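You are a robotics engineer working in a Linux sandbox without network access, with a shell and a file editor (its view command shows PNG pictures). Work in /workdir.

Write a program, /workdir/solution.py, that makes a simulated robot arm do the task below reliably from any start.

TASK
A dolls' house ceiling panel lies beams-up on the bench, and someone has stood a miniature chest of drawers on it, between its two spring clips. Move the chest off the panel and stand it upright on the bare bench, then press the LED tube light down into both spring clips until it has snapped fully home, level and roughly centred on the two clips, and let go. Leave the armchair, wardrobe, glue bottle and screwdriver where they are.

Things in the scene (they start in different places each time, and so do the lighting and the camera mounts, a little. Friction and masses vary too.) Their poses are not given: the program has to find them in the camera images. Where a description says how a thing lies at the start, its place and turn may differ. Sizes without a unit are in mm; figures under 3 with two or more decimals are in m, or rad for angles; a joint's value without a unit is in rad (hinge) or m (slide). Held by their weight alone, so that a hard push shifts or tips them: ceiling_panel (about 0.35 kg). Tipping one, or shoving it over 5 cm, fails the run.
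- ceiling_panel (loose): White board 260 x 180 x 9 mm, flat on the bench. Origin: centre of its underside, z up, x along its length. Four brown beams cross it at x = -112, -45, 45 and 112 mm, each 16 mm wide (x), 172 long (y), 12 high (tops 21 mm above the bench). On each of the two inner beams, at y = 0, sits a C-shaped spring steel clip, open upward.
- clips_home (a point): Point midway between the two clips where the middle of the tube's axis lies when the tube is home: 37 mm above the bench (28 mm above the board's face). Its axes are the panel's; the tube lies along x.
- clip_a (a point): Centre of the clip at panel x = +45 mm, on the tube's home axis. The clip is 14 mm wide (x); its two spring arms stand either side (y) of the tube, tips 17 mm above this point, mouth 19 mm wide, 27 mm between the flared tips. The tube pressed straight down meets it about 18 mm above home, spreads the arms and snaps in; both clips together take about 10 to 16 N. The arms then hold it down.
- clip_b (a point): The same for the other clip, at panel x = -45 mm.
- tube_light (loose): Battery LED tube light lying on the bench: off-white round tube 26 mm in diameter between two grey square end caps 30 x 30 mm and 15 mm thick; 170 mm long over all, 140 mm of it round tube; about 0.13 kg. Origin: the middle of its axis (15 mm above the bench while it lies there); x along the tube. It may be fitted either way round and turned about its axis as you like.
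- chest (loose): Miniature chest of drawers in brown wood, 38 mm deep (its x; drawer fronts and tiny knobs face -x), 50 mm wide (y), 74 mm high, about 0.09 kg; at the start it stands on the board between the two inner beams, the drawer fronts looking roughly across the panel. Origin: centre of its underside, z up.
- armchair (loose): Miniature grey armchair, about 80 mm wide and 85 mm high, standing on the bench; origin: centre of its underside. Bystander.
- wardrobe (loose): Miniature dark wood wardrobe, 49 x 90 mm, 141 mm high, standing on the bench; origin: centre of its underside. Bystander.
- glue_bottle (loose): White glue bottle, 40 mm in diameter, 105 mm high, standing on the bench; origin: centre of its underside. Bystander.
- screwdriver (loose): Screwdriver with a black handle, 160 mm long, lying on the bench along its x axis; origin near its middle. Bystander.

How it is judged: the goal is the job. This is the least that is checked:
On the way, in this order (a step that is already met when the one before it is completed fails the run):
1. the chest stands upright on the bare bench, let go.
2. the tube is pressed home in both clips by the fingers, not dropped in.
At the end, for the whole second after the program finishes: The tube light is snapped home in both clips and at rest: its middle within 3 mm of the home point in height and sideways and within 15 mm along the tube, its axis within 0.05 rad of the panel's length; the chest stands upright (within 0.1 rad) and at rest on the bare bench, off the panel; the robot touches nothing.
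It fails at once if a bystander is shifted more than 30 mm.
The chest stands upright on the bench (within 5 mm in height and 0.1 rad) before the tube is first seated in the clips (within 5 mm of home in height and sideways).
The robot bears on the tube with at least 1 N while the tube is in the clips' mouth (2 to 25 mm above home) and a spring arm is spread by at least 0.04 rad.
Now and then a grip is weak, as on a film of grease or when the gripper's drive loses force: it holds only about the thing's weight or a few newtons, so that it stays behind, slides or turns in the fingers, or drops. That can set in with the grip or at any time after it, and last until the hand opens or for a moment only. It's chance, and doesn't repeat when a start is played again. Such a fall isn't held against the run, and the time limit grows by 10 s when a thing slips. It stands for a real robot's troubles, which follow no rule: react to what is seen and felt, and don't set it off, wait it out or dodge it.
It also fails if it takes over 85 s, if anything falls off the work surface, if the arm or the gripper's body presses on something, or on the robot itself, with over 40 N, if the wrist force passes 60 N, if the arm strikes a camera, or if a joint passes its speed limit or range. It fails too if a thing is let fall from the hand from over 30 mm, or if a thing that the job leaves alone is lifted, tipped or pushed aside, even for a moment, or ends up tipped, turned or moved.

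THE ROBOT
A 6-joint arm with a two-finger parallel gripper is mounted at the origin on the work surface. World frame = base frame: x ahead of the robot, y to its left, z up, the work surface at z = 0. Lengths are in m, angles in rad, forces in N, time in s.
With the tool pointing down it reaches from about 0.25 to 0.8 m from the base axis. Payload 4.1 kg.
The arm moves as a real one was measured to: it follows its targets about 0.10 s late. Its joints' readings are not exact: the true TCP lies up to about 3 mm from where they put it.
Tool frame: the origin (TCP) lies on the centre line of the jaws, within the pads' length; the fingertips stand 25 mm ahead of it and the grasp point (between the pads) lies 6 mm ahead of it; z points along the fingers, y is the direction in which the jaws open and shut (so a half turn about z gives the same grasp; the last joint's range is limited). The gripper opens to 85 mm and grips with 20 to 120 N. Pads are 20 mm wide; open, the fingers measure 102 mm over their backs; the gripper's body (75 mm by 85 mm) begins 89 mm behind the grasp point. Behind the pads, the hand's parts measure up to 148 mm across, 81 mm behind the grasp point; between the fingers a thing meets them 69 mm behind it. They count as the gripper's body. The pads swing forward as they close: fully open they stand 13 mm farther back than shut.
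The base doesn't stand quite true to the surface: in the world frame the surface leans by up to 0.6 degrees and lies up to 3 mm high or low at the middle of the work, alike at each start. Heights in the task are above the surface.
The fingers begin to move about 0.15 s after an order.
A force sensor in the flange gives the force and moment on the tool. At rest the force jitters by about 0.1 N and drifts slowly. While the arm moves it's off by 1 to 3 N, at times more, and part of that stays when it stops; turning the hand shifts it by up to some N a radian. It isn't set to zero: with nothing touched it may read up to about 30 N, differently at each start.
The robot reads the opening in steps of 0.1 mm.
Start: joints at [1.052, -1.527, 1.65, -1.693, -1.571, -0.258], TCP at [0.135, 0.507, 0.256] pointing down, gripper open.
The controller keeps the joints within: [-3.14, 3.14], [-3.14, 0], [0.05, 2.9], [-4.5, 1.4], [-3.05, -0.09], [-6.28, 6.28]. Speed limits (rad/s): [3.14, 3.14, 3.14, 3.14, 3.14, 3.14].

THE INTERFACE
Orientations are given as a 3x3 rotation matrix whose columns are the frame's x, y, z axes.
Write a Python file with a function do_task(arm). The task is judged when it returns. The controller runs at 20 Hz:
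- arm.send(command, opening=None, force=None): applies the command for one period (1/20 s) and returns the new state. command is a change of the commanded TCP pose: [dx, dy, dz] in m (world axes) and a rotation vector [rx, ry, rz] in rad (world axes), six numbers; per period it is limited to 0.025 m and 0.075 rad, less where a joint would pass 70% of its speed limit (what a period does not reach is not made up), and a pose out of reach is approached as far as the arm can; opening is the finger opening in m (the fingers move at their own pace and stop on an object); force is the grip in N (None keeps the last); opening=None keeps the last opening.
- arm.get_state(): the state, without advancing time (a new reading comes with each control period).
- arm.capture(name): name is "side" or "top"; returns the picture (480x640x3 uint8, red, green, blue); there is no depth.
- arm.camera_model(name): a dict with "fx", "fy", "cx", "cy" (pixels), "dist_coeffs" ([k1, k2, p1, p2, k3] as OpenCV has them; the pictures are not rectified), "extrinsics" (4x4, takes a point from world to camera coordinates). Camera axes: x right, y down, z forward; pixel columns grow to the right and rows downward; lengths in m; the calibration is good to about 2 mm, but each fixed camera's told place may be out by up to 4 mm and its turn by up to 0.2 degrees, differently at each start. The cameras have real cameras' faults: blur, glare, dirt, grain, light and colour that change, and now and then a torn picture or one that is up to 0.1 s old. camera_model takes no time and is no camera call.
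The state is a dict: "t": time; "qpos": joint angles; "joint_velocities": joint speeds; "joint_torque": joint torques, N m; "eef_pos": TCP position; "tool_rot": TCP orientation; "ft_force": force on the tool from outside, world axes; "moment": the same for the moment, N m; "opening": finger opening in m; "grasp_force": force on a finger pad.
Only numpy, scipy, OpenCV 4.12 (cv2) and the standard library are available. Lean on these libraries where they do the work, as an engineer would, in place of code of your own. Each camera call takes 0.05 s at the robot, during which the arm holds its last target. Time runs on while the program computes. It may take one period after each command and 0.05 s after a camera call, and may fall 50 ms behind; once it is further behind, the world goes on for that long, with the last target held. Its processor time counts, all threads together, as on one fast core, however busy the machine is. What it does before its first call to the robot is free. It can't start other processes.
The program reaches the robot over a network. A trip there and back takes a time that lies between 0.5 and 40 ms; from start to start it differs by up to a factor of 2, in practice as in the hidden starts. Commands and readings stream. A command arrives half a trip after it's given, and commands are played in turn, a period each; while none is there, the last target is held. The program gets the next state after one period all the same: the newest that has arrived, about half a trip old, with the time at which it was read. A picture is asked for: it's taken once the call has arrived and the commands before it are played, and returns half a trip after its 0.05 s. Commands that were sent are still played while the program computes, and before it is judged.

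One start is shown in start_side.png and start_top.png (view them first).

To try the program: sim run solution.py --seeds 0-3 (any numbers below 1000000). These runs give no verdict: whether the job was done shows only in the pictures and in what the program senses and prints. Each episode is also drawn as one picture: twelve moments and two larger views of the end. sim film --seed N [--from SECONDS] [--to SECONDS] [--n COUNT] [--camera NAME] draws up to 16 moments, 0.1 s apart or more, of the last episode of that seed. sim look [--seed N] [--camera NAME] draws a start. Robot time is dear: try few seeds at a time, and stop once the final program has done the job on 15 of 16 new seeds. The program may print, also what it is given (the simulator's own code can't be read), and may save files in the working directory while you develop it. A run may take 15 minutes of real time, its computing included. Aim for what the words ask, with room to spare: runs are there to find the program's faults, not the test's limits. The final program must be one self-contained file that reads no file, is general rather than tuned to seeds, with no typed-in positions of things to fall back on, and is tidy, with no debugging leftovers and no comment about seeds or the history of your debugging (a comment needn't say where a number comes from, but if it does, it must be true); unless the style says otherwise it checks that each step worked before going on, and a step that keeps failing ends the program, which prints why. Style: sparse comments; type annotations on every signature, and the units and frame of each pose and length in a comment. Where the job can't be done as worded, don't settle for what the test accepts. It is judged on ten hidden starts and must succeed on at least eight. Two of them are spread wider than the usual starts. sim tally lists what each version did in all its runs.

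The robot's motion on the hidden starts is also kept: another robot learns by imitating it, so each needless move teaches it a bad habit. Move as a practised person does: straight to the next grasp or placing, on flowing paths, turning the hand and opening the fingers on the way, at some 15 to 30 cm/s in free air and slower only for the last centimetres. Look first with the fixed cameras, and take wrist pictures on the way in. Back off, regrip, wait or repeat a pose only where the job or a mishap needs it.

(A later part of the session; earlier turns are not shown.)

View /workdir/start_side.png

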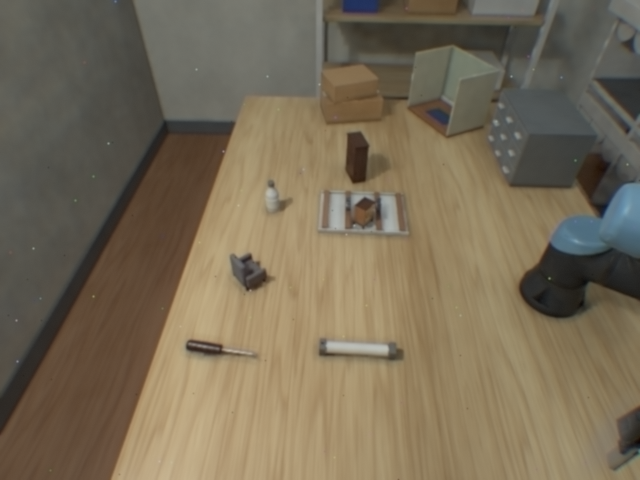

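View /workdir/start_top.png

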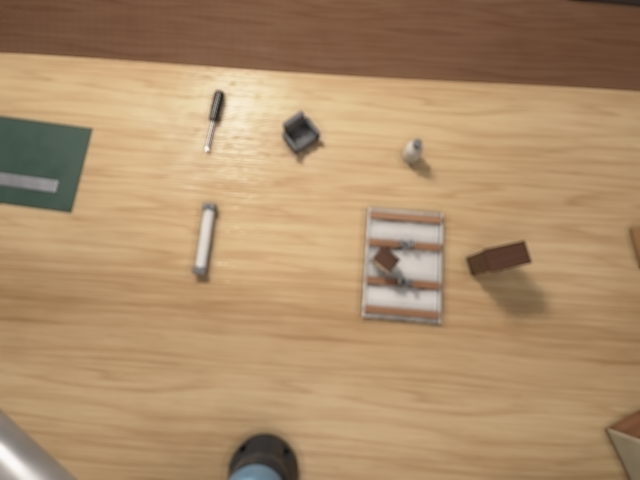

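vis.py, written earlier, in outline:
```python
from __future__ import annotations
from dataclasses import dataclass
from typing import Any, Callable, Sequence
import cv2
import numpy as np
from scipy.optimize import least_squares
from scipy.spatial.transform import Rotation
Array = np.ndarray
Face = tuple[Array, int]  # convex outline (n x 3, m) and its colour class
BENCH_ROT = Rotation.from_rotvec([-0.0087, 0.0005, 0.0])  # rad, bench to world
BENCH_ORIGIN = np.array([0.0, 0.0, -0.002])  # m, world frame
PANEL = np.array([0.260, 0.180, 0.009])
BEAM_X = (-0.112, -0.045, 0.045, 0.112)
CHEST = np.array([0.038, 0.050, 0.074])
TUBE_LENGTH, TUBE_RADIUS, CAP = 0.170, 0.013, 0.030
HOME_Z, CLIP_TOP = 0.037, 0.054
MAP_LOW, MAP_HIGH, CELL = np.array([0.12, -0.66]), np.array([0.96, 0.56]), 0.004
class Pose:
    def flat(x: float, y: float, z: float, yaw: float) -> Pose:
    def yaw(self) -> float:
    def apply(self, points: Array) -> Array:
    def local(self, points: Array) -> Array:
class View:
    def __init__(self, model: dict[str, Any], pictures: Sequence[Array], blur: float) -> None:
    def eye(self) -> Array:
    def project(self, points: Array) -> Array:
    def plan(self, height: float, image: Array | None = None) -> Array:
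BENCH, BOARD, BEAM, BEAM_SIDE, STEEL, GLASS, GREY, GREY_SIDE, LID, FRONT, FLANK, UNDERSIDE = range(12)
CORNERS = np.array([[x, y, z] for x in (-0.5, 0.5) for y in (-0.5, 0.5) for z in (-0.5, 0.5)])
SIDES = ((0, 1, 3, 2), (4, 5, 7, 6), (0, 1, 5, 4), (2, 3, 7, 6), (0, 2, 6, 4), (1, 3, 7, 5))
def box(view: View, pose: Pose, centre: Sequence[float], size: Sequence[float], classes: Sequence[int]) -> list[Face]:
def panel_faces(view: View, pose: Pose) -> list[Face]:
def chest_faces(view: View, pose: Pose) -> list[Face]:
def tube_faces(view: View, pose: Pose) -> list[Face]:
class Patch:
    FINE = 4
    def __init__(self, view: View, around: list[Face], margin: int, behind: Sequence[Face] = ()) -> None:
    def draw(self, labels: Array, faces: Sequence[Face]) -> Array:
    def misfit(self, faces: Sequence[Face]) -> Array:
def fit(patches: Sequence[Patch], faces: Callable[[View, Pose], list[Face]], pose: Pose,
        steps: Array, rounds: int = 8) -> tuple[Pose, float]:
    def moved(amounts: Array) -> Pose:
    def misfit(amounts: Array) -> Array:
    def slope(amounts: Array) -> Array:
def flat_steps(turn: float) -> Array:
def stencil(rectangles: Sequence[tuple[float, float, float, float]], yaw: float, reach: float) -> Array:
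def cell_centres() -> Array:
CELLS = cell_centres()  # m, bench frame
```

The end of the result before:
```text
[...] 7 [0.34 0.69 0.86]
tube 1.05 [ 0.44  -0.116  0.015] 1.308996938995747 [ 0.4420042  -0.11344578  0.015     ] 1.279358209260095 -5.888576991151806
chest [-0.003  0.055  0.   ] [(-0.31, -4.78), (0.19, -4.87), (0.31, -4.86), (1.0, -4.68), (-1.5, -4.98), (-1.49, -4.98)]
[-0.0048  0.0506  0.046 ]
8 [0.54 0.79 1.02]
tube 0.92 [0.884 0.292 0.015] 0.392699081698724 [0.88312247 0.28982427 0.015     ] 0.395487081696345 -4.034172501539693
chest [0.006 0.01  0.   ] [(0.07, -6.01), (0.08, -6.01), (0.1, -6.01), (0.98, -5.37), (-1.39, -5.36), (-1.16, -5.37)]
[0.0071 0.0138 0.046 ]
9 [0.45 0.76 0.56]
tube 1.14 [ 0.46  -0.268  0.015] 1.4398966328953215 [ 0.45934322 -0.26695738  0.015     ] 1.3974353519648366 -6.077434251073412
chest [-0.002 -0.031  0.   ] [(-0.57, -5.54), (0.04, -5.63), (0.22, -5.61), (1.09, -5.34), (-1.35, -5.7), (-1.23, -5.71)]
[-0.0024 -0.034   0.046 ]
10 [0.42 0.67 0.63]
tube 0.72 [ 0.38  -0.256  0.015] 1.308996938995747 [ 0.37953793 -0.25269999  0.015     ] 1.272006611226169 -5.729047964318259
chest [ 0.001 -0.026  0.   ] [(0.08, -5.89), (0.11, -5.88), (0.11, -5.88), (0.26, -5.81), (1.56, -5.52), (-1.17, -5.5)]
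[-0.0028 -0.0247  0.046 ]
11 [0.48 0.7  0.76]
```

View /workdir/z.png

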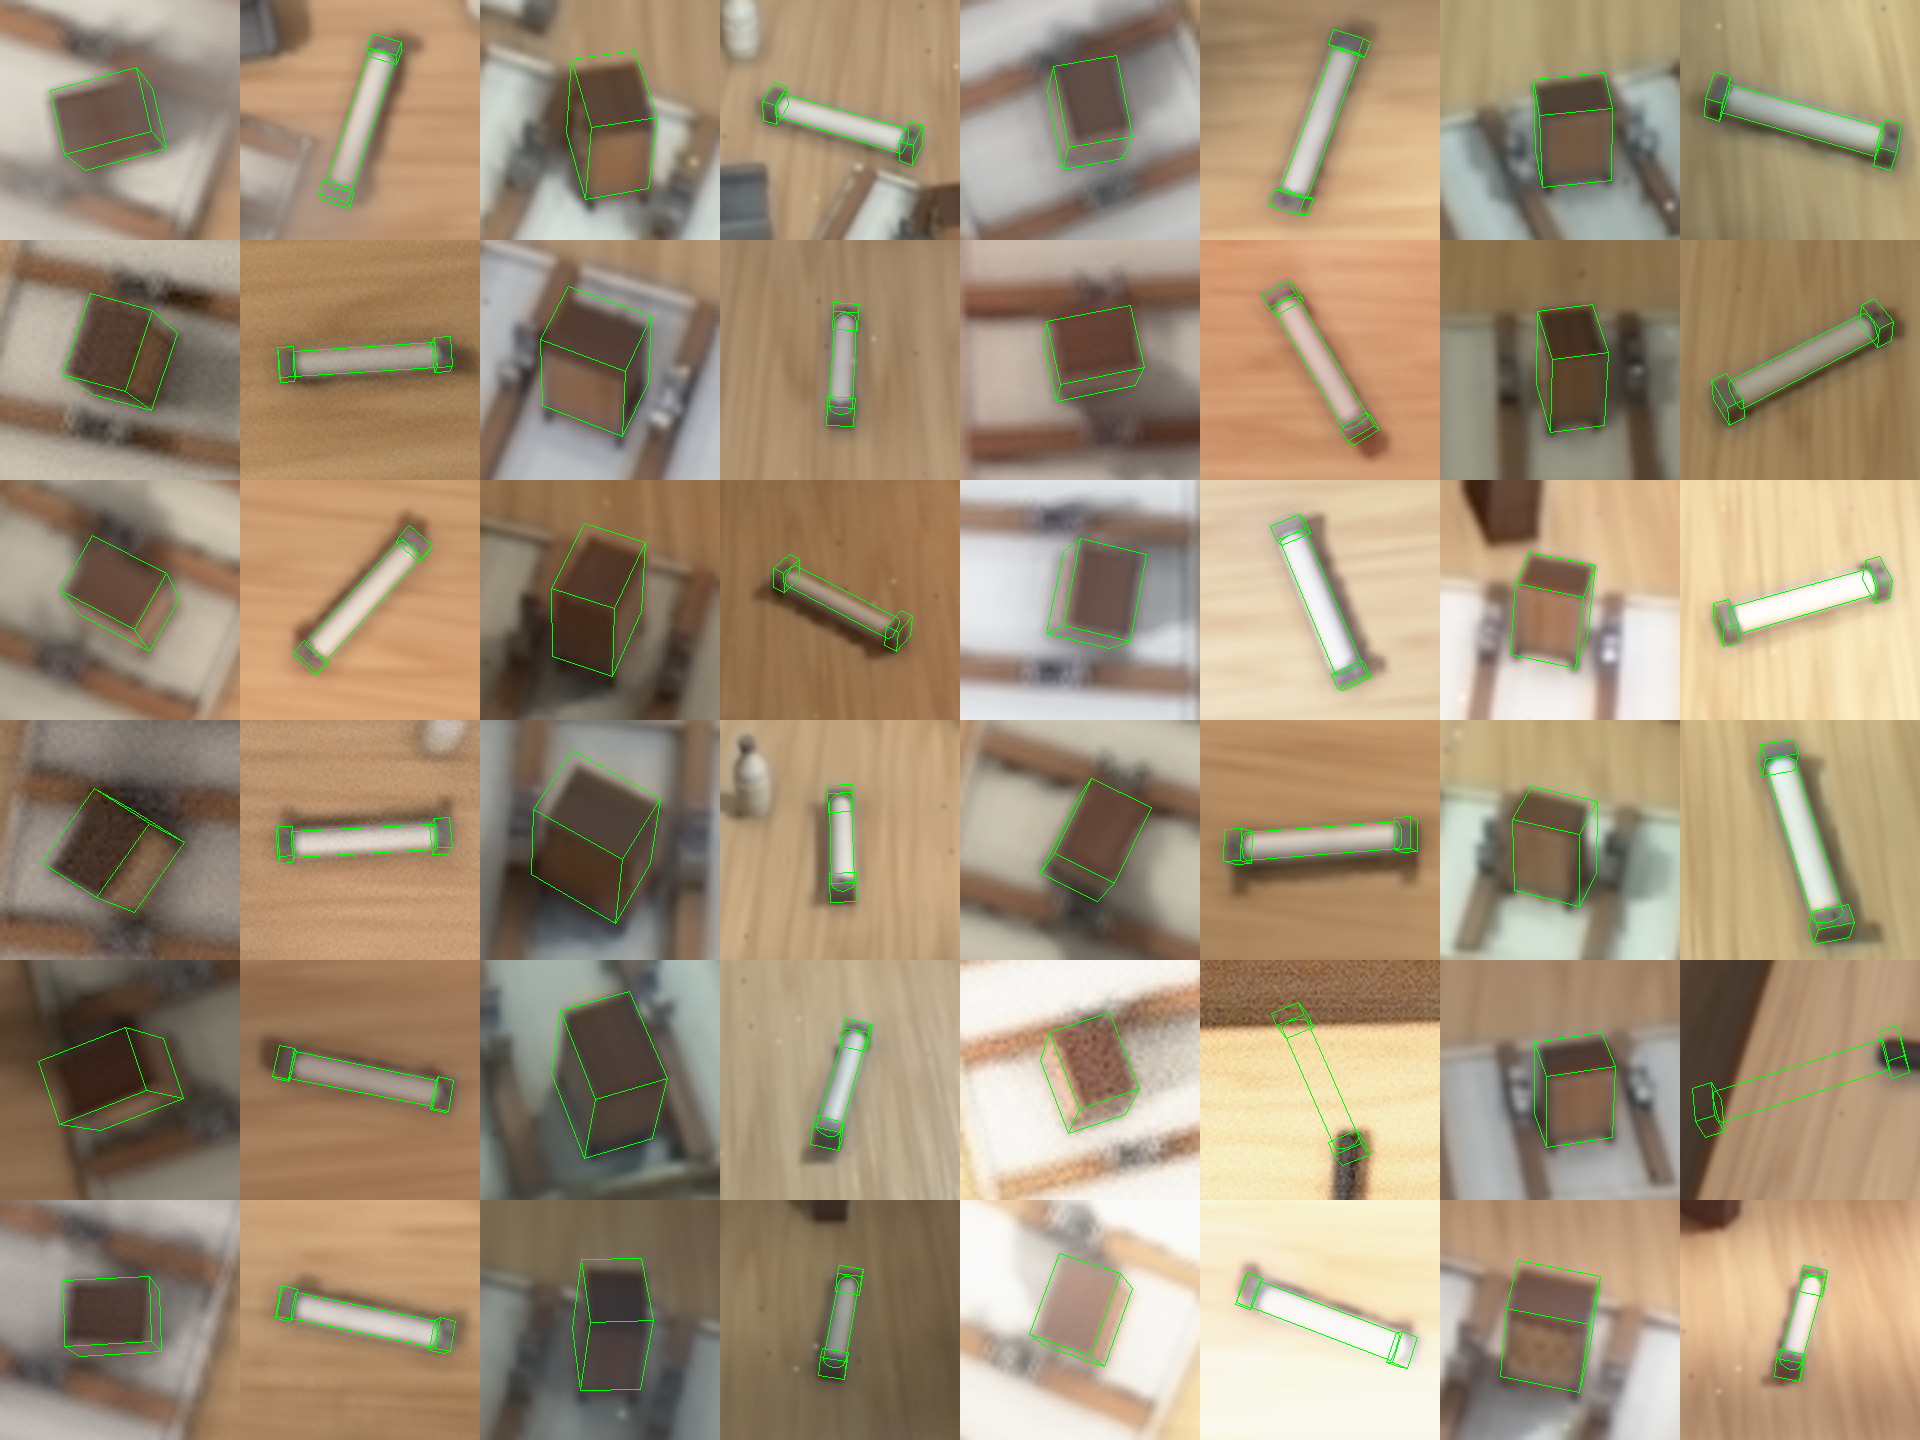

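```bash
cd /workdir; cat > t2.py <<'E'
import pickle,time,sys
import vis
from vis import *
from scipy.optimize import minimize
rows=[]
for k in range(12):
    d=pickle.load(open(f'data/s{k:02d}.pkl','rb'))
    V=[View(d['cam'][n],d[n][:3],b) for n,b in(('top',1.5),('side',1.1))]
    p=find_panel(V)
    so=sys.stdout; sys.stdout=None; c=find_chest(V,p); sys.stdout=so
    P=[Patch(v, chest_faces(v,c),6,panel_faces(v,p)) for v in V]
    y0=(c.yaw-p.yaw-np.pi/2+np.pi/4)%(np.pi/2)-np.pi/4+p.yaw+np.pi/2
    def F(v,x):
        return box(v,Pose.flat(x[0]/1e3,x[1]/1e3,0,x[2]/30),(0,0,(x[5]+x[6])/2e3+.009),np.array([x[3],x[4],x[5]-x[6]])/1e3,[FRONT, FRONT, FLANK, FLANK, UNDERSIDE, LID])
    x0=np.r_[c.pos[:2]*1e3,y0*30,40,40,70,6]
    r=minimize(lambda x:sum(np.log(np.mean(q.misfit(F(q.view,x))**2)) for q in P)/2,x0,method='Nelder-Mead',options=dict(initial_simplex=np.vstack([x0,x0+np.eye(7)*3]),maxfev=500))
    print(k,round(r.x[2]/30-p.yaw-np.pi/2,2),r.x[3:].round(1),round(r.fun,2))
    im=np.mean(d['side'],0).astype(np.uint8); u=V[1].project(c.pos[None])[0].astype(int)
    rows.append(cv2.resize(cv2.normalize(im[u[1]-25:u[1]+25,u[0]-25:u[0]+25,::-1],None,0,330,cv2.NORM_MINMAX),None,fx=8,fy=8,interpolation=cv2.INTER_CUBIC))
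cv2.imwrite('z.png',np.vstack([np.hstack(rows[i:i+4]) for i in range(0,12,4)]))
E
OMP_NUM_THREADS=1 python3 t2.py
```

View /workdir/z.png

```text
0 0.61 [52.2 37.4 60.6 -0.4] -5.75
1 -0.18 [36.2 46.9 70.6  5.4] -6.32
2 -0.04 [37.4 48.  62.8  3.3] -5.54
3 0.12 [44.6 38.3 72.6  6. ] -5.5
4 -0.09 [47.2 40.2 65.2 -9.9] -5.79
5 -0.17 [34.9 50.  70.8  7.2] -5.77
6 -0.45 [35.7 52.8 62.1 -3.1] -4.82
7 -0.13 [36.8 60.8 66.6  2.5] -5.46
8 0.13 [48.4 38.1 63.7 -7.7] -5.31
9 0.1 [35.6 50.6 70.1  4.3] -6.17
10 0.26 [45.2 35.9 63.6 -0.6] -6.05
11 0.08 [32.4 55.9 70.3  1. ] -6.14
```

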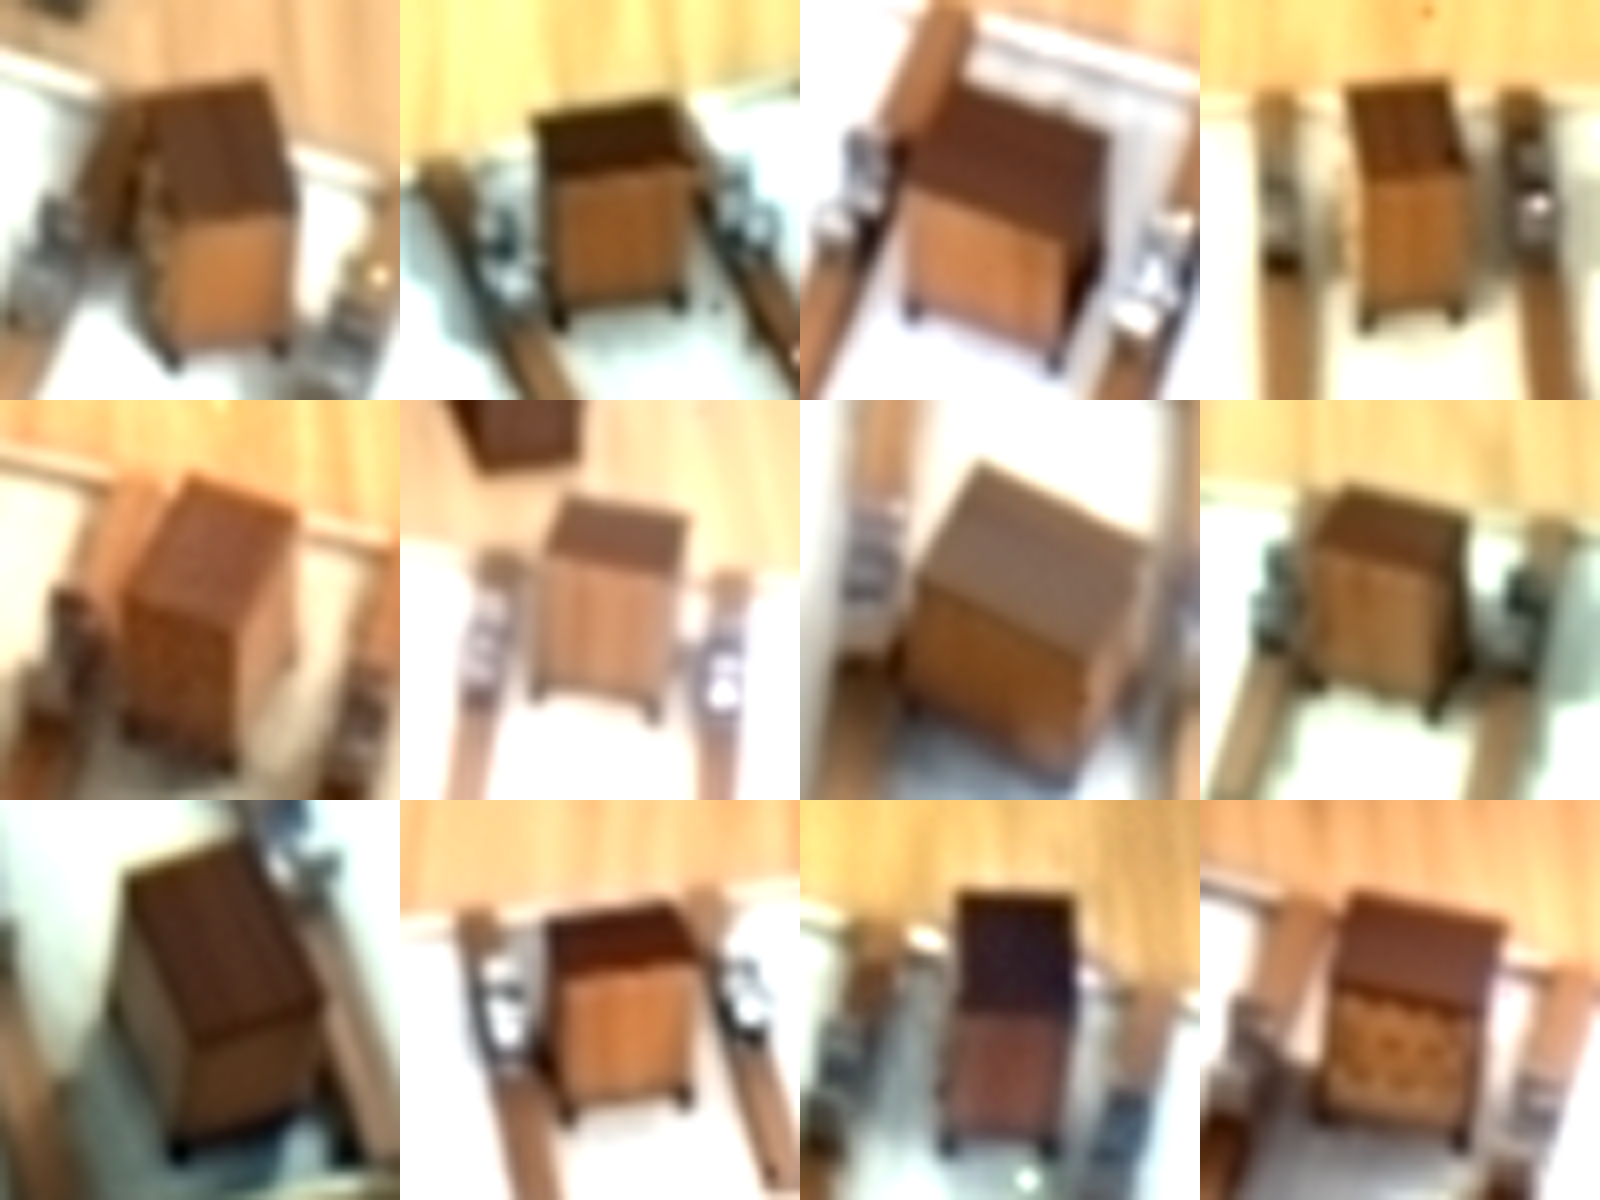

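```bash
cd /workdir; cat > t2.py <<'E'
import pickle,time,sys
import vis
from vis import *
from scipy.optimize import minimize
g=float(sys.argv[1])
Y={0:.61+1.57,1:-.18,2:-.04,3:.12+1.57,4:-.09+1.57,5:-.17,6:-.45,7:-.13,8:.13+1.57,9:.1,10:.26+1.57,11:.08}
out=[]
for k in range(12):
    d=pickle.load(open(f'data/s{k:02d}.pkl','rb'))
    V=[View(d['cam'][n],d[n][:3],b) for n,b in(('top',1.5),('side',1.1))]
    p=find_panel(V)
    so=sys.stdout; sys.stdout=None; c=find_chest(V,p); sys.stdout=so
    for v,n in zip(V,('top','side')):
        im=cv2.GaussianBlur(np.median(d[n][:3],0).astype(np.float32)/255,(0,0),.7)**g
        v.image=cv2.transform(im,np.array([[.2,.2,.2],[1,0,-1.]]))
    ps=[fit([Patch(v, panel_faces(v, p), 6)], panel_faces, p, flat_steps(0.02))[0] for v in V]
    for v,o in zip(V,ps): v.trans=v.trans+v.rot@(o.pos-p.pos)
    P=[Patch(v, chest_faces(v,c),6,panel_faces(v,p)) for v in V]
    y0=Y[k]+p.yaw+np.pi/2
    def F(v,x):
        q=Pose.flat(x[0]/1e3,x[1]/1e3,0.009,x[2]/30)
        return box(v,q,(0,0,(x[5]-4+x[6])/2e3),np.array([x[3]-2,x[4]-2,x[5]-4-x[6]])/1e3,[FRONT, FRONT, FLANK, FLANK, UNDERSIDE, LID])+box(v,q,(0,0,(x[5]-2)/1e3),np.array([x[3],x[4],4])/1e3,[LID]*6)
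    x0=np.r_[c.pos[:2]*1e3,y0*30,38,50,72,6]
    r=minimize(lambda x:sum(np.log(np.mean(q.misfit(F(q.view,x))**2)) for q in P)/2,x0,method='Nelder-Mead',options=dict(initial_simplex=np.vstack([x0,x0+np.eye(7)*3]),maxfev=500))
    out.append(r.x[3:])
    print(k,[((o.pos-p.pos)[:2]*1e3).round(1) for o in ps],round(ps[0].yaw-ps[1].yaw,3),round(r.x[2]/30-p.yaw-np.pi/2,2),r.x[3:].round(1),round(r.fun,2))
print(g,np.mean(out,0),np.std(out,0))
E
export OMP_NUM_THREADS=1; for g in 1 1.5 2.2; do python3 t2.py $g > o$g.txt & done; wait; cat o1.txt o1.5.txt o2.2.txt
```

```text
0 [array([-0.4, -1.3]), array([-0.1, -0.6])] -0.0 2.2 [42.  59.8 56.8  1.6] -6.82
1 [array([ 0.2, -0.1]), array([-0.4,  0.1])] -0.008 -0.2 [37.4 49.7 71.7  3. ] -7.58
2 [array([-0.4, -2.1]), array([ 0., -0.])] -0.001 -0.09 [37.6 50.6 65.1  1. ] -7.04
3 [array([-0.3, -1.8]), array([-0.4, -1.3])] 0.002 1.66 [46.  51.8 71.5  6.9] -7.22
4 [array([0.5, 1.3]), array([ 3.7, 13.5])] -0.005 1.48 [41.  50.4 73.7  3.6] -7.33
5 [array([ 0.2, -0.3]), array([-0.2, -1.1])] -0.004 -0.21 [37.9 55.8 71.3  6. ] -6.69
6 [array([-0.1, -1.2]), array([0.1, 0.2])] 0.005 -0.49 [ 37.9  54.7  61.1 -11.2] -6.59
7 [array([-0.8, -1.1]), array([-0. , -0.5])] 0.01 -0.09 [41.8 63.8 67.   1. ] -6.91
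8 [array([0.2, 1.5]), array([-0. ,  0.4])] 0.0 1.7 [ 38.9  50.   64.5 -29.7] -7.22
9 [array([ 0.5, -0.3]), array([-0.1,  0.1])] -0.013 0.1 [37.  52.4 72.4  3.4] -7.23
10 [array([-0.1, -0.3]), array([0.1, 0.3])] -0.005 1.83 [37.4 45.6 66.1 -1.3] -7.73
11 [array([0., 0.]), array([0. , 0.1])] 0.0 0.05 [35.  59.5 69.3  2.7] -6.97
1.0 [39.15910459 53.66326158 67.55057895 -1.06447312] [2.87878086 4.9854994  4.88964927 9.67712037]
0 [array([-0.5, -2.1]), array([-0.1, -1. ])] -0.003 2.21 [41.6 59.6 58.6 -0.4] -6.6
1 [array([ 0.2, -0.2]), array([-0.6,  0.4])] -0.011 -0.19 [38.9 51.9 71.9  3.1] -7.47
2 [array([-1. , -4.5]), array([ 0., -0.])] -0.001 -0.06 [40.  50.3 67.5  4.5] -6.99
3 [array([-0.8, -3.5]), array([-0.8, -1.6])] -0.001 1.72 [54.1 52.5 68.1  1.8] -7.41
4 [array([1.3, 2.7]), array([ 4.2, 14.9])] -0.008 1.51 [ 43.3  49.1  75.2 -10.2] -7.33
5 [array([ 0.2, -0.4]), array([-0.2, -1.3])] -0.003 -0.23 [39.7 58.6 71.2  3.6] -6.37
6 [array([ 0.2, -2.2]), array([0.2, 0.3])] 0.006 -0.5 [ 58.   60.6  47.5 -16.1] -6.91
7 [array([-1.5, -1.6]), array([-0.3, -0.6])] 0.012 -0.07 [47.6 64.8 63.3  0.5] -6.89
8 [array([0.5, 3.2]), array([-0.2,  2.5])] 0.001 1.83 [ 46.4  47.2  68.8 -22.9] -7.29
9 [array([ 0.6, -0.4]), array([-0.1,  0. ])] -0.012 0.11 [38.1 53.1 72.8  3.9] -6.98
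10 [array([-0. , -0.4]), array([0.2, 1. ])] -0.005 1.82 [38.8 47.3 68.5  8.4] -7.77
11 [array([0., 0.]), array([0.7, 2.2])] 0.002 0.04 [35.7 59.2 70.5  3.9] -6.63
1.5 [43.50864953 54.51193823 66.99274908 -1.66162761] [6.53727441 5.56854261 7.22778975 9.13815616]
0 [array([-0.6, -3.9]), array([-0.1, -0.8])] 0.0 2.23 [47.  72.  48.3  1.4] -6.61
1 [array([ 0.2, -0.2]), array([-0.7,  0.9])] -0.01 -0.19 [40.  53.2 71.4  0.7] -7.63
2 [array([-1.7, -6.7]), array([ 0. , -0.1])] -0.001 -0.08 [39.4 51.5 68.8  4. ] -7.26
3 [array([-2.1, -5.9]), array([-1.5, -1.5])] -0.005 1.73 [60.3 55.9 70.1  4.6] -7.87
4 [array([2.5, 5. ]), array([ 4.6, 15.6])] -0.012 1.49 [41.7 52.4 74.5  5.7] -7.53
5 [array([ 0.3, -0.8]), array([-0.4, -2.5])] -0.004 -0.29 [43.6 63.3 67.  -0.2] -6.19
6 [array([ 1.2, -3.3]), array([0.6, 0.9])] 0.009 -0.49 [ 55.7  62.6  48.3 -17.6] -7.34
7 [array([-2.7, -2.6]), array([-0.7, -0.6])] 0.011 -0.09 [47.  64.8 64.1 -2.7] -7.17
8 [array([1. , 5.4]), array([-0.5,  7. ])] -0.002 2.09 [ 61.2  39.4  71.9 -22.6] -7.93
9 [array([ 0.8, -0.7]), array([ 0., -0.])] -0.012 0.09 [39.8 54.  72.5  4.7] -6.92
10 [array([ 0.1, -0.7]), array([0.3, 1.4])] -0.004 1.81 [40.2 47.7 69.4  6.9] -8.27
11 [array([0., 0.]), array([2.2, 6.4])] 0.002 0.05 [36.7 59.2 73.7  5.1] -6.4
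2.2 [46.05077152 56.33587764 66.65701964 -0.82881863] [8.14256826 8.32699263 8.66907094 9.07091973]
```

```bash
cd /workdir; cat > t3.py <<'E'
import pickle,time,sys
from vis import *
def crop(v,im,faces,half,z):
    c=v.project(np.vstack([f for f,_ in faces])).mean(0).astype(int); lo=np.clip(c-half,0,np.array([640,480])-2*half)
    o=cv2.resize(im[lo[1]:lo[1]+2*half,lo[0]:lo[0]+2*half,::-1],None,fx=z,fy=z,interpolation=cv2.INTER_CUBIC)
    o=cv2.normalize(o,None,0,255,cv2.NORM_MINMAX)
    for f,_ in faces:
        for q in ((v.project(f)-lo+.5)*z-.5).round().astype(int): cv2.circle(o,tuple(map(int,q)),2,(0,255,0),-1)
    return o
rows=[]
for k in (2,6,4):
    d=pickle.load(open(f'data/s{k:02d}.pkl','rb'))
    V=[View(d['cam'][n],d[n][:3],b) for n,b in(('top',1.5),('side',1.1))]
    p=find_panel(V);c=find_chest(V,p)
    rows.append(np.vstack([crop(v,np.mean(d[n],0).astype(np.uint8),panel_faces(v,p)+chest_faces(v,c),72,4.5) for v,n in zip(V,('top','side'))]))
cv2.imwrite('z.png',np.hstack(rows))
E
python3 t3.py
```

View /workdir/z.png

```text
chest [ 0.002 -0.005  0.   ] [(-0.06, -5.09), (-0.03, -5.09), (0.05, -5.06), (0.57, -4.76), (1.53, -4.83), (-0.66, -4.77)]
[-0.0001 -0.0032  0.046 ]
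chest [0.015 0.018 0.   ] [(-0.45, -4.71), (-0.26, -4.67), (0.17, -4.46), (0.82, -4.32), (1.37, -4.31), (-0.45, -4.66)]
[0.0061 0.011  0.046 ]
chest [ 0.011 -0.013  0.   ] [(-0.12, -5.15), (-0.04, -5.16), (0.09, -5.16), (1.48, -5.33), (1.47, -5.32), (1.48, -5.33)]
[ 0.0061 -0.0186  0.046 ]
```

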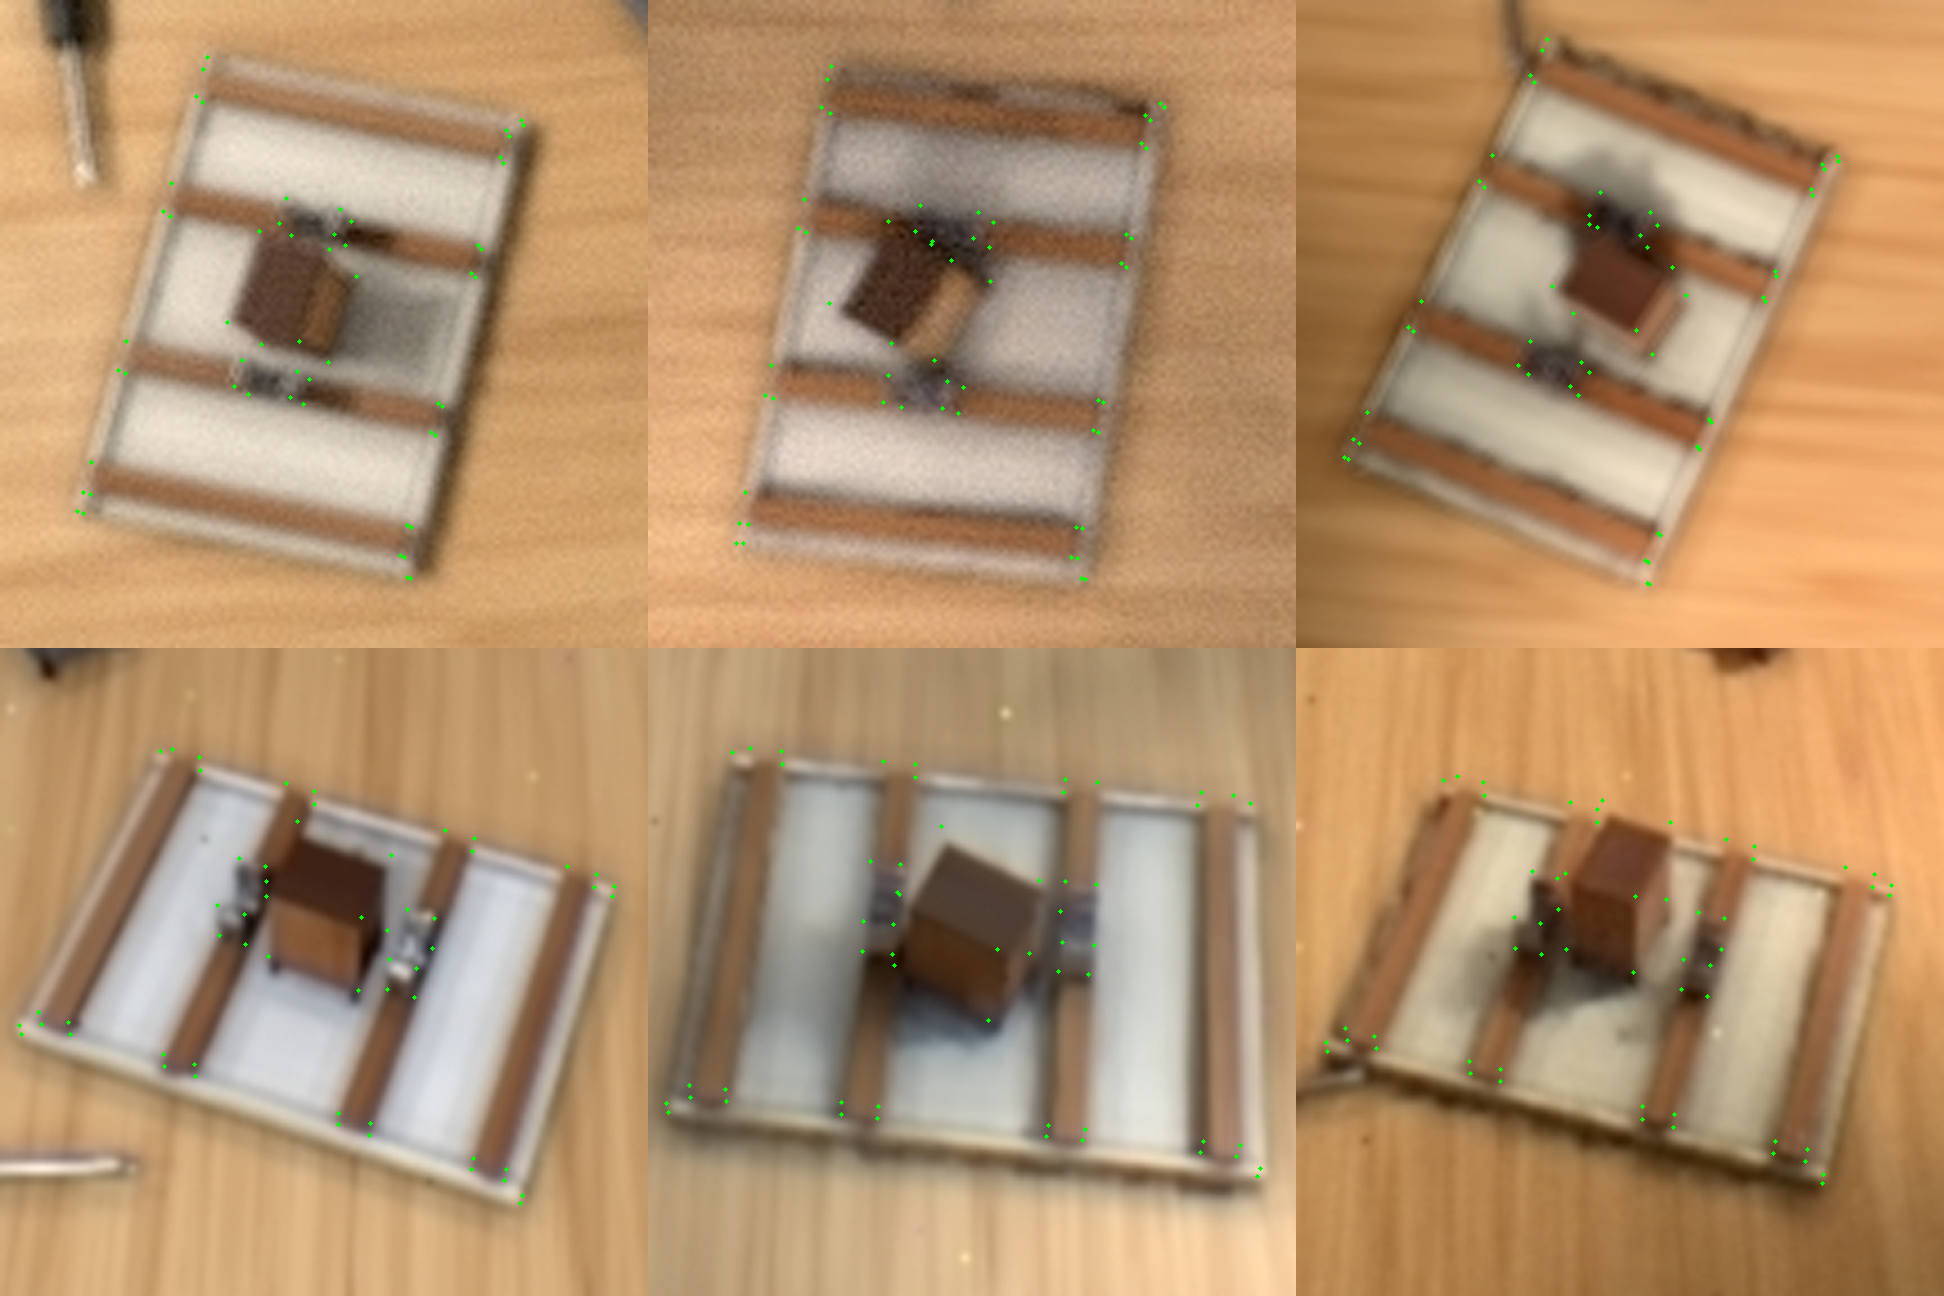

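```bash
cd /workdir; cat > t4.py <<'E'
import pickle,time,sys
import vis
from vis import *
from scipy.optimize import minimize
off=float(sys.argv[1]); hp=float(sys.argv[2])
def misfit(self, faces):
    labels = self.draw(self.backdrop.copy(), faces)
    shares = []
    H=lambda a: a-0.9*cv2.GaussianBlur(a,(0,0),hp) if hp else a
    if not hasattr(self,'px'):
        self.px=H(self.view.image[self.low[1]:self.low[1]+self.size[1],self.low[0]:self.low[0]+self.size[0]]).reshape(-1,2)[self.mask].astype(float)
        self.px-=self.px.mean(0)
    for colour in set(self.classes) | {c for _, c in faces}:
        share = cv2.resize(cv2.compare(labels, colour, cv2.CMP_EQ), self.size, interpolation=cv2.INTER_AREA)
        shares.append(H(cv2.GaussianBlur(share.astype(np.float32), (0, 0), self.view.blur)).ravel()[self.mask])
    basis = np.array(shares, float) / 255
    colours = np.linalg.solve(basis @ basis.T + 0.02 * np.eye(len(basis)), basis @ self.px)
    return (self.px - basis.T @ colours).ravel()
Y={0:.61+1.57,1:-.18,2:-.04,3:.12+1.57,4:-.09+1.57,5:-.17,6:-.45,7:-.13,8:.13+1.57,9:.1,10:.26+1.57,11:.08}
def PF(v,pose,w,h):
    f=box(v,pose,(0,0,.0045),PANEL,[20,21,22,22,0,BOARD])
    rim=[((x*(.13-w/2),0,.009+h/2),(w,.18,h)) for x in(-1,1)]+[((0,y*(.09-w/2),.009+h/2),(.26,w,h)) for y in(-1,1)]
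    for c,s in rim: f+=box(v,pose,c,s,[20,21,22,22,0,23])
    for x in BEAM_X: f+=box(v,pose,(x,0,.015),(.016,.172,.012),[24,25,26,26,0,BEAM])
    for x in BEAM_X[1:3]: f+=box(v,pose,(x,0,.035),(.014,.03,.028),[STEEL]*6)
    return f
def F(v,x):
    q=Pose.flat(x[0]/1e3,x[1]/1e3,0.009,x[2]/30)
    return box(v,q,(0,0,(x[5]-4+x[6])/2e3),np.array([x[3]-2,x[4]-2,x[5]-4-x[6]])/1e3,[FRONT, FRONT, FLANK, FLANK, UNDERSIDE, LID])+box(v,q,(0,0,(x[5]-2)/1e3),np.array([x[3],x[4],4])/1e3,[LID]*6)
def nm(f,x0,s,n): return minimize(f,x0,method='Nelder-Mead',options=dict(initial_simplex=np.vstack([x0,x0+np.eye(len(x0))*s]),maxfev=n))
out=[];m0=Patch.misfit
for k in range(12):
    d=pickle.load(open(f'data/s{k:02d}.pkl','rb'))
    Patch.misfit=m0
    V=[View(d['cam'][n],d[n][:3],b) for n,b in(('top',1.5),('side',1.1))]
    p=find_panel(V)
    so=sys.stdout; sys.stdout=None; c=find_chest(V,p); sys.stdout=so
    Patch.misfit=misfit
    for v,n in zip(V,('top','side')):
        im=cv2.GaussianBlur(np.median(d[n][:3],0).astype(np.float32),(0,0),.7)
        v.image=cv2.transform(np.log(im+off),np.array([[.2,.2,.2],[1,0,-1.]]))
    xc=np.r_[c.pos[:2]*1e3,(Y[k]+p.yaw+np.pi/2)*30,38,50,72,6]
    rs=[]
    for v in V:
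        q=Patch(v,panel_faces(v,p),6)
        r=nm(lambda x:np.log(np.mean(q.misfit(PF(v,Pose.flat(p.pos[0]+x[0]/1e3,p.pos[1]+x[1]/1e3,0,p.yaw+x[2]/200),x[3]/1e3,abs(x[4])/1e3)+F(v,xc))**2)),np.array([0,0,0,5,3.]),1.5,130)
        rs.append(r.x); v.trans=v.trans+v.rot@np.r_[r.x[:2]/1e3,0]
    P=[Patch(v, chest_faces(v,c),6,PF(v,p,.005,.003)) for v in V]
    r=nm(lambda x:sum(np.log(np.mean(q.misfit(F(q.view,x))**2)) for q in P)/2,xc,3,300)
    out.append(np.r_[rs[0],rs[1],r.x[3:]])
    print(k,rs[0].round(1),rs[1].round(1),round(r.x[2]/30-p.yaw-np.pi/2,2),r.x[3:].round(1),round(r.fun,2))
print(off,hp,np.mean(out,0).round(1),np.std(out,0).round(1))
E
export OMP_NUM_THREADS=1; python3 t4.py 15 0 >a & python3 t4.py 15 3 > b & python3 t4.py 100 3 >c &  python3 t4.py 100 2 >d; wait; cat a b c d; rm a b c d o*.txt
```

```text
0 [ 0.3 -1.6  0.7  2.9  2.8] [ 0.5 -1.3  1.4  5.6 -0.3] 2.21 [39.8 54.8 59.3  1.2] -5.71
1 [ 0.4 -0.6  0.   2.8  0.7] [-2.6  3.4 -0.6  7.5  2.3] -0.19 [35.6 48.3 74.8  8.3] -6.35
2 [-2.4 -6.   0.2  1.3  0.8] [0.6 0.1 0.3 6.9 0.6] -0.06 [34.1 48.6 72.1  5.7] -5.63
3 [-0.   0.5  0.7  7.9  3.4] [-0.6  1.6  0.3  1.9  5.3] 1.68 [38.1 47.4 74.2  9.4] -5.46
4 [0.5 0.1 0.1 5.  2.8] [ 2.   7.1 -0.5  1.1  1.7] 1.46 [40.6 46.1 74.2 -3.2] -5.77
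5 [ 0.2 -0.1  0.6  3.   4.3] [0.1 0.1 0.1 2.6 5.2] -0.15 [35.  50.7 72.4  8.5] -5.76
6 [ 0.4 -1.6  0.2  0.8  4.4] [ 1.1  5.2 -0.7  2.4  4. ] -0.42 [34.2 53.3 72.4  5.5] -4.78
7 [-0.5 -0.7  1.4  7.5  0.1] [ 2.5  1.4  0.5  7.4 -2.7] -0.13 [34.4 60.7 70.6  1.7] -5.5
8 [ 0.5  2.4  0.   6.3 -0.7] [-1.6  8.  -0.4  8.4 -0.5] 1.68 [38.6 49.7 73.5  7.3] -5.5
9 [ 0.6 -0.3 -1.3  1.1  4.8] [-1.4 -1.   1.   6.8  3. ] 0.08 [36.5 51.6 70.4  5.7] -6.18
10 [ 0.1 -0.8 -0.1  1.6  5.3] [ 1.3  6.1 -0.2  3.8  3.5] 1.84 [35.5 44.5 72.8  9.9] -6.05
11 [0.  1.  0.6 1.6 3.8] [2.6 7.8 0.4 2.  2.9] 0.07 [33.  57.2 78.2  6.5] -6.05
15.0 0.0 [-0.  -0.7  0.3  3.5  2.7  0.4  3.2  0.1  4.7  2.1 36.3 51.1 72.1  5.5] [0.8 1.9 0.6 2.4 1.9 1.6 3.4 0.6 2.5 2.3 2.3 4.6 4.3 3.7]
0 [-0.3 -0.6  1.2  2.6  5.3] [-0.3 -1.9  1.4  6.2  0.4] 2.14 [39.3 55.3 57.1  6.5] -6.93
1 [ 0.1 -1.2 -0.1  4.2  4.5] [-3.1  4.8 -1.4  6.1  2.4] -0.16 [33.2 48.1 76.8  7. ] -7.42
2 [-1.9 -5.8  0.3  3.   2.3] [ 0.3 -0.1  0.8  5.2  2.9] -0.04 [34.9 49.1 72.7  5.8] -6.71
3 [0.1 0.5 0.3 7.3 3.7] [-0.4  2.4 -1.1  1.7  5.1] 1.68 [36.1 46.3 75.9  7.5] -7.14
4 [ 0.2  0.8 -0.5  3.9  3.9] [ 0.1 -0.1  1.2  2.8  4.7] 1.43 [ 39.6  45.9  67.3 -13. ] -7.13
5 [-0.5 -0.8  0.1  3.3  5.6] [-0.7 -5.1  0.9  7.4  4.3] -0.12 [33.6 47.9 69.8  2.9] -7.16
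6 [-0.4 -1.6 -0.2  1.9  5. ] [-0.4  0.7 -0.8  3.1  4.9] -0.41 [33.8 52.2 67.3  1.3] -6.41
7 [-0.4 -0.5  1.5  6.5  2.4] [ 2.7  4.   0.9  7.  -2.5] -0.16 [34.9 54.3 75.2  4.8] -6.83
8 [-0.7  0.7  0.2  3.8  4. ] [-0.5  0.3 -0.   6.   2.7] 1.69 [35.4 47.4 68.1 -9.8] -6.98
9 [ 0.1 -0.5 -0.8  1.2  7. ] [-1.2 -2.4  0.8  7.   3.5] 0.06 [34.  51.7 71.4  2.5] -7.13
10 [-0.4 -0.3  0.4  4.   4.9] [0.3 2.1 1.3 2.2 3.3] 1.82 [34.8 44.1 69.3 -3.1] -7.53
11 [0.1 1.2 0.6 2.4 4.5] [ 3.   8.1 -0.   2.4  4. ] 0.12 [32.4 49.4 75.5 -1.5] -7.48
15.0 3.0 [-0.3 -0.7  0.2  3.7  4.4 -0.   1.1  0.3  4.8  3.  35.2 49.3 70.5  0.9] [0.6 1.8 0.6 1.7 1.3 1.6 3.4 0.9 2.1 2.1 2.1 3.3 5.2 6.4]
0 [-0.4 -0.8  1.5  2.3  5.4] [-0.3 -2.   1.5  6.4  0.2] 2.17 [39.7 54.8 57.8 -1.5] -8.06
1 [ 0.1 -0.6 -0.2  3.2  4.2] [-3.1  5.1 -1.2  6.3  2.5] -0.16 [34.2 48.7 76.5  6.7] -8.49
2 [-1.6 -5.  -0.1  3.5  8.8] [ 0.2 -0.1  0.9  6.4  1.9] -0.05 [35.4 49.9 71.9  5. ] -8.07
3 [0.2 0.7 0.1 7.8 4.9] [-0.6  5.6 -0.9  1.4  7.7] 1.68 [36.5 46.1 78.4  8.3] -8.38
4 [ 0.4  1.  -0.5  3.7  4. ] [ 1.2  6.5 -0.7  2.5  1.7] 1.46 [39.8 47.6 71.4 -7.2] -8.44
5 [-0.3 -0.8 -0.   3.2  5.3] [-0.2 -1.8  0.4  6.7  3.7] -0.11 [34.9 48.7 72.9  6.9] -8.11
6 [-0.5 -1.9  0.1  1.9  5.9] [-0.3  0.6 -0.7  3.1  4.9] -0.4 [34.7 52.6 67.8  1.8] -7.8
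7 [-0.5 -0.6  1.7  6.7  2.5] [ 2.8  3.9  0.7  7.  -3.4] -0.17 [34.8 54.9 74.8  3.7] -7.99
8 [-0.6  0.1  0.1  3.2  5.6] [-0.3  0.3  0.   5.9  2.6] 1.7 [35.  48.6 68.2 -7.1] -8.45
9 [ 0.2 -0.6 -0.9  1.1  5.4] [-1.1 -3.7  0.3  8.7  2.6] 0.09 [35.6 52.6 71.8  1.3] -8.15
10 [-0.6 -0.3  0.5  4.4  4.6] [2.2 9.5 0.8 2.9 7.8] 1.82 [35.3 43.4 78.   5.6] -8.74
11 [0.  0.7 1.3 2.4 4.4] [2.8 8.4 0.1 2.6 5.3] 0.12 [34.7 49.8 75.   3.6] -8.36
100.0 3.0 [-0.3 -0.7  0.3  3.6  5.1  0.3  2.7  0.1  5.   3.1 35.9 49.8 72.1  2.3] [0.5 1.5 0.8 1.8 1.4 1.6 4.2 0.8 2.2 3.  1.8 3.3 5.4 4.9]
0 [-0.2 -0.8  1.5  2.5  4.9] [-0.3 -1.7  2.   7.2  0.5] 2.14 [39.3 53.9 60.7  9.9] -8.6
1 [ 0.2 -0.6 -0.1  3.6  5. ] [-3.3  6.1 -1.3  5.  -2.9] -0.16 [34.1 49.1 77.1  7. ] -9.06
2 [-1.7 -5.3 -0.2  3.4  8.5] [0.1 0.1 0.2 6.2 2.4] -0.04 [36.  48.8 71.4  6.2] -8.63
3 [0.  0.1 0.1 6.9 2.4] [-0.4  2.4 -1.   1.9  4.9] 1.67 [36.  46.9 76.4  8. ] -9.0
4 [ 0.1  1.  -0.3  3.6  4. ] [-0.   0.   1.   2.9  4.6] 1.5 [ 39.5  47.8  64.7 -12.8] -9.03
5 [-0.4 -0.5  0.6  1.5  6.1] [-0.   1.6  0.3  7.3  2.6] -0.13 [34.  48.2 75.4  8.2] -8.76
6 [-0.5 -2.   0.3  2.   5.3] [-0.3  0.8 -0.7  3.5  4.3] -0.42 [35.4 52.9 68.   8.5] -8.35
7 [-0.5 -0.7  1.4  6.7  3. ] [ 2.9  3.7  1.4 10.8 -1.3] -0.16 [34.3 54.9 73.9  3.9] -8.62
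8 [-0.7  0.5  0.2  3.6  4.9] [-0.4  0.6  0.1  5.8  2.7] 1.7 [35.7 47.8 70.1 -2.8] -9.0
9 [-0.  -0.6 -0.9  1.4  6.2] [-0.9 -3.6  0.7  8.5  3.3] 0.06 [34.3 51.9 70.6 -1.4] -8.65
10 [-0.6 -0.8  0.3  3.9  5.4] [0.2 2.1 1.2 2.5 3.6] 1.82 [35.2 45.  70.3  7.5] -9.27
11 [0.1 1.1 0.7 2.8 3.6] [2.4 8.5 0.3 2.8 5.1] 0.1 [34.6 49.  74.9  0.9] -8.99
100.0 2.0 [-0.3 -0.7  0.3  3.5  4.9  0.   1.7  0.3  5.4  2.5 35.7 49.7 71.1  3.6] [0.5 1.6 0.7 1.7 1.5 1.5 3.1 1.  2.6 2.4 1.8 2.9 4.7 6.3]
```

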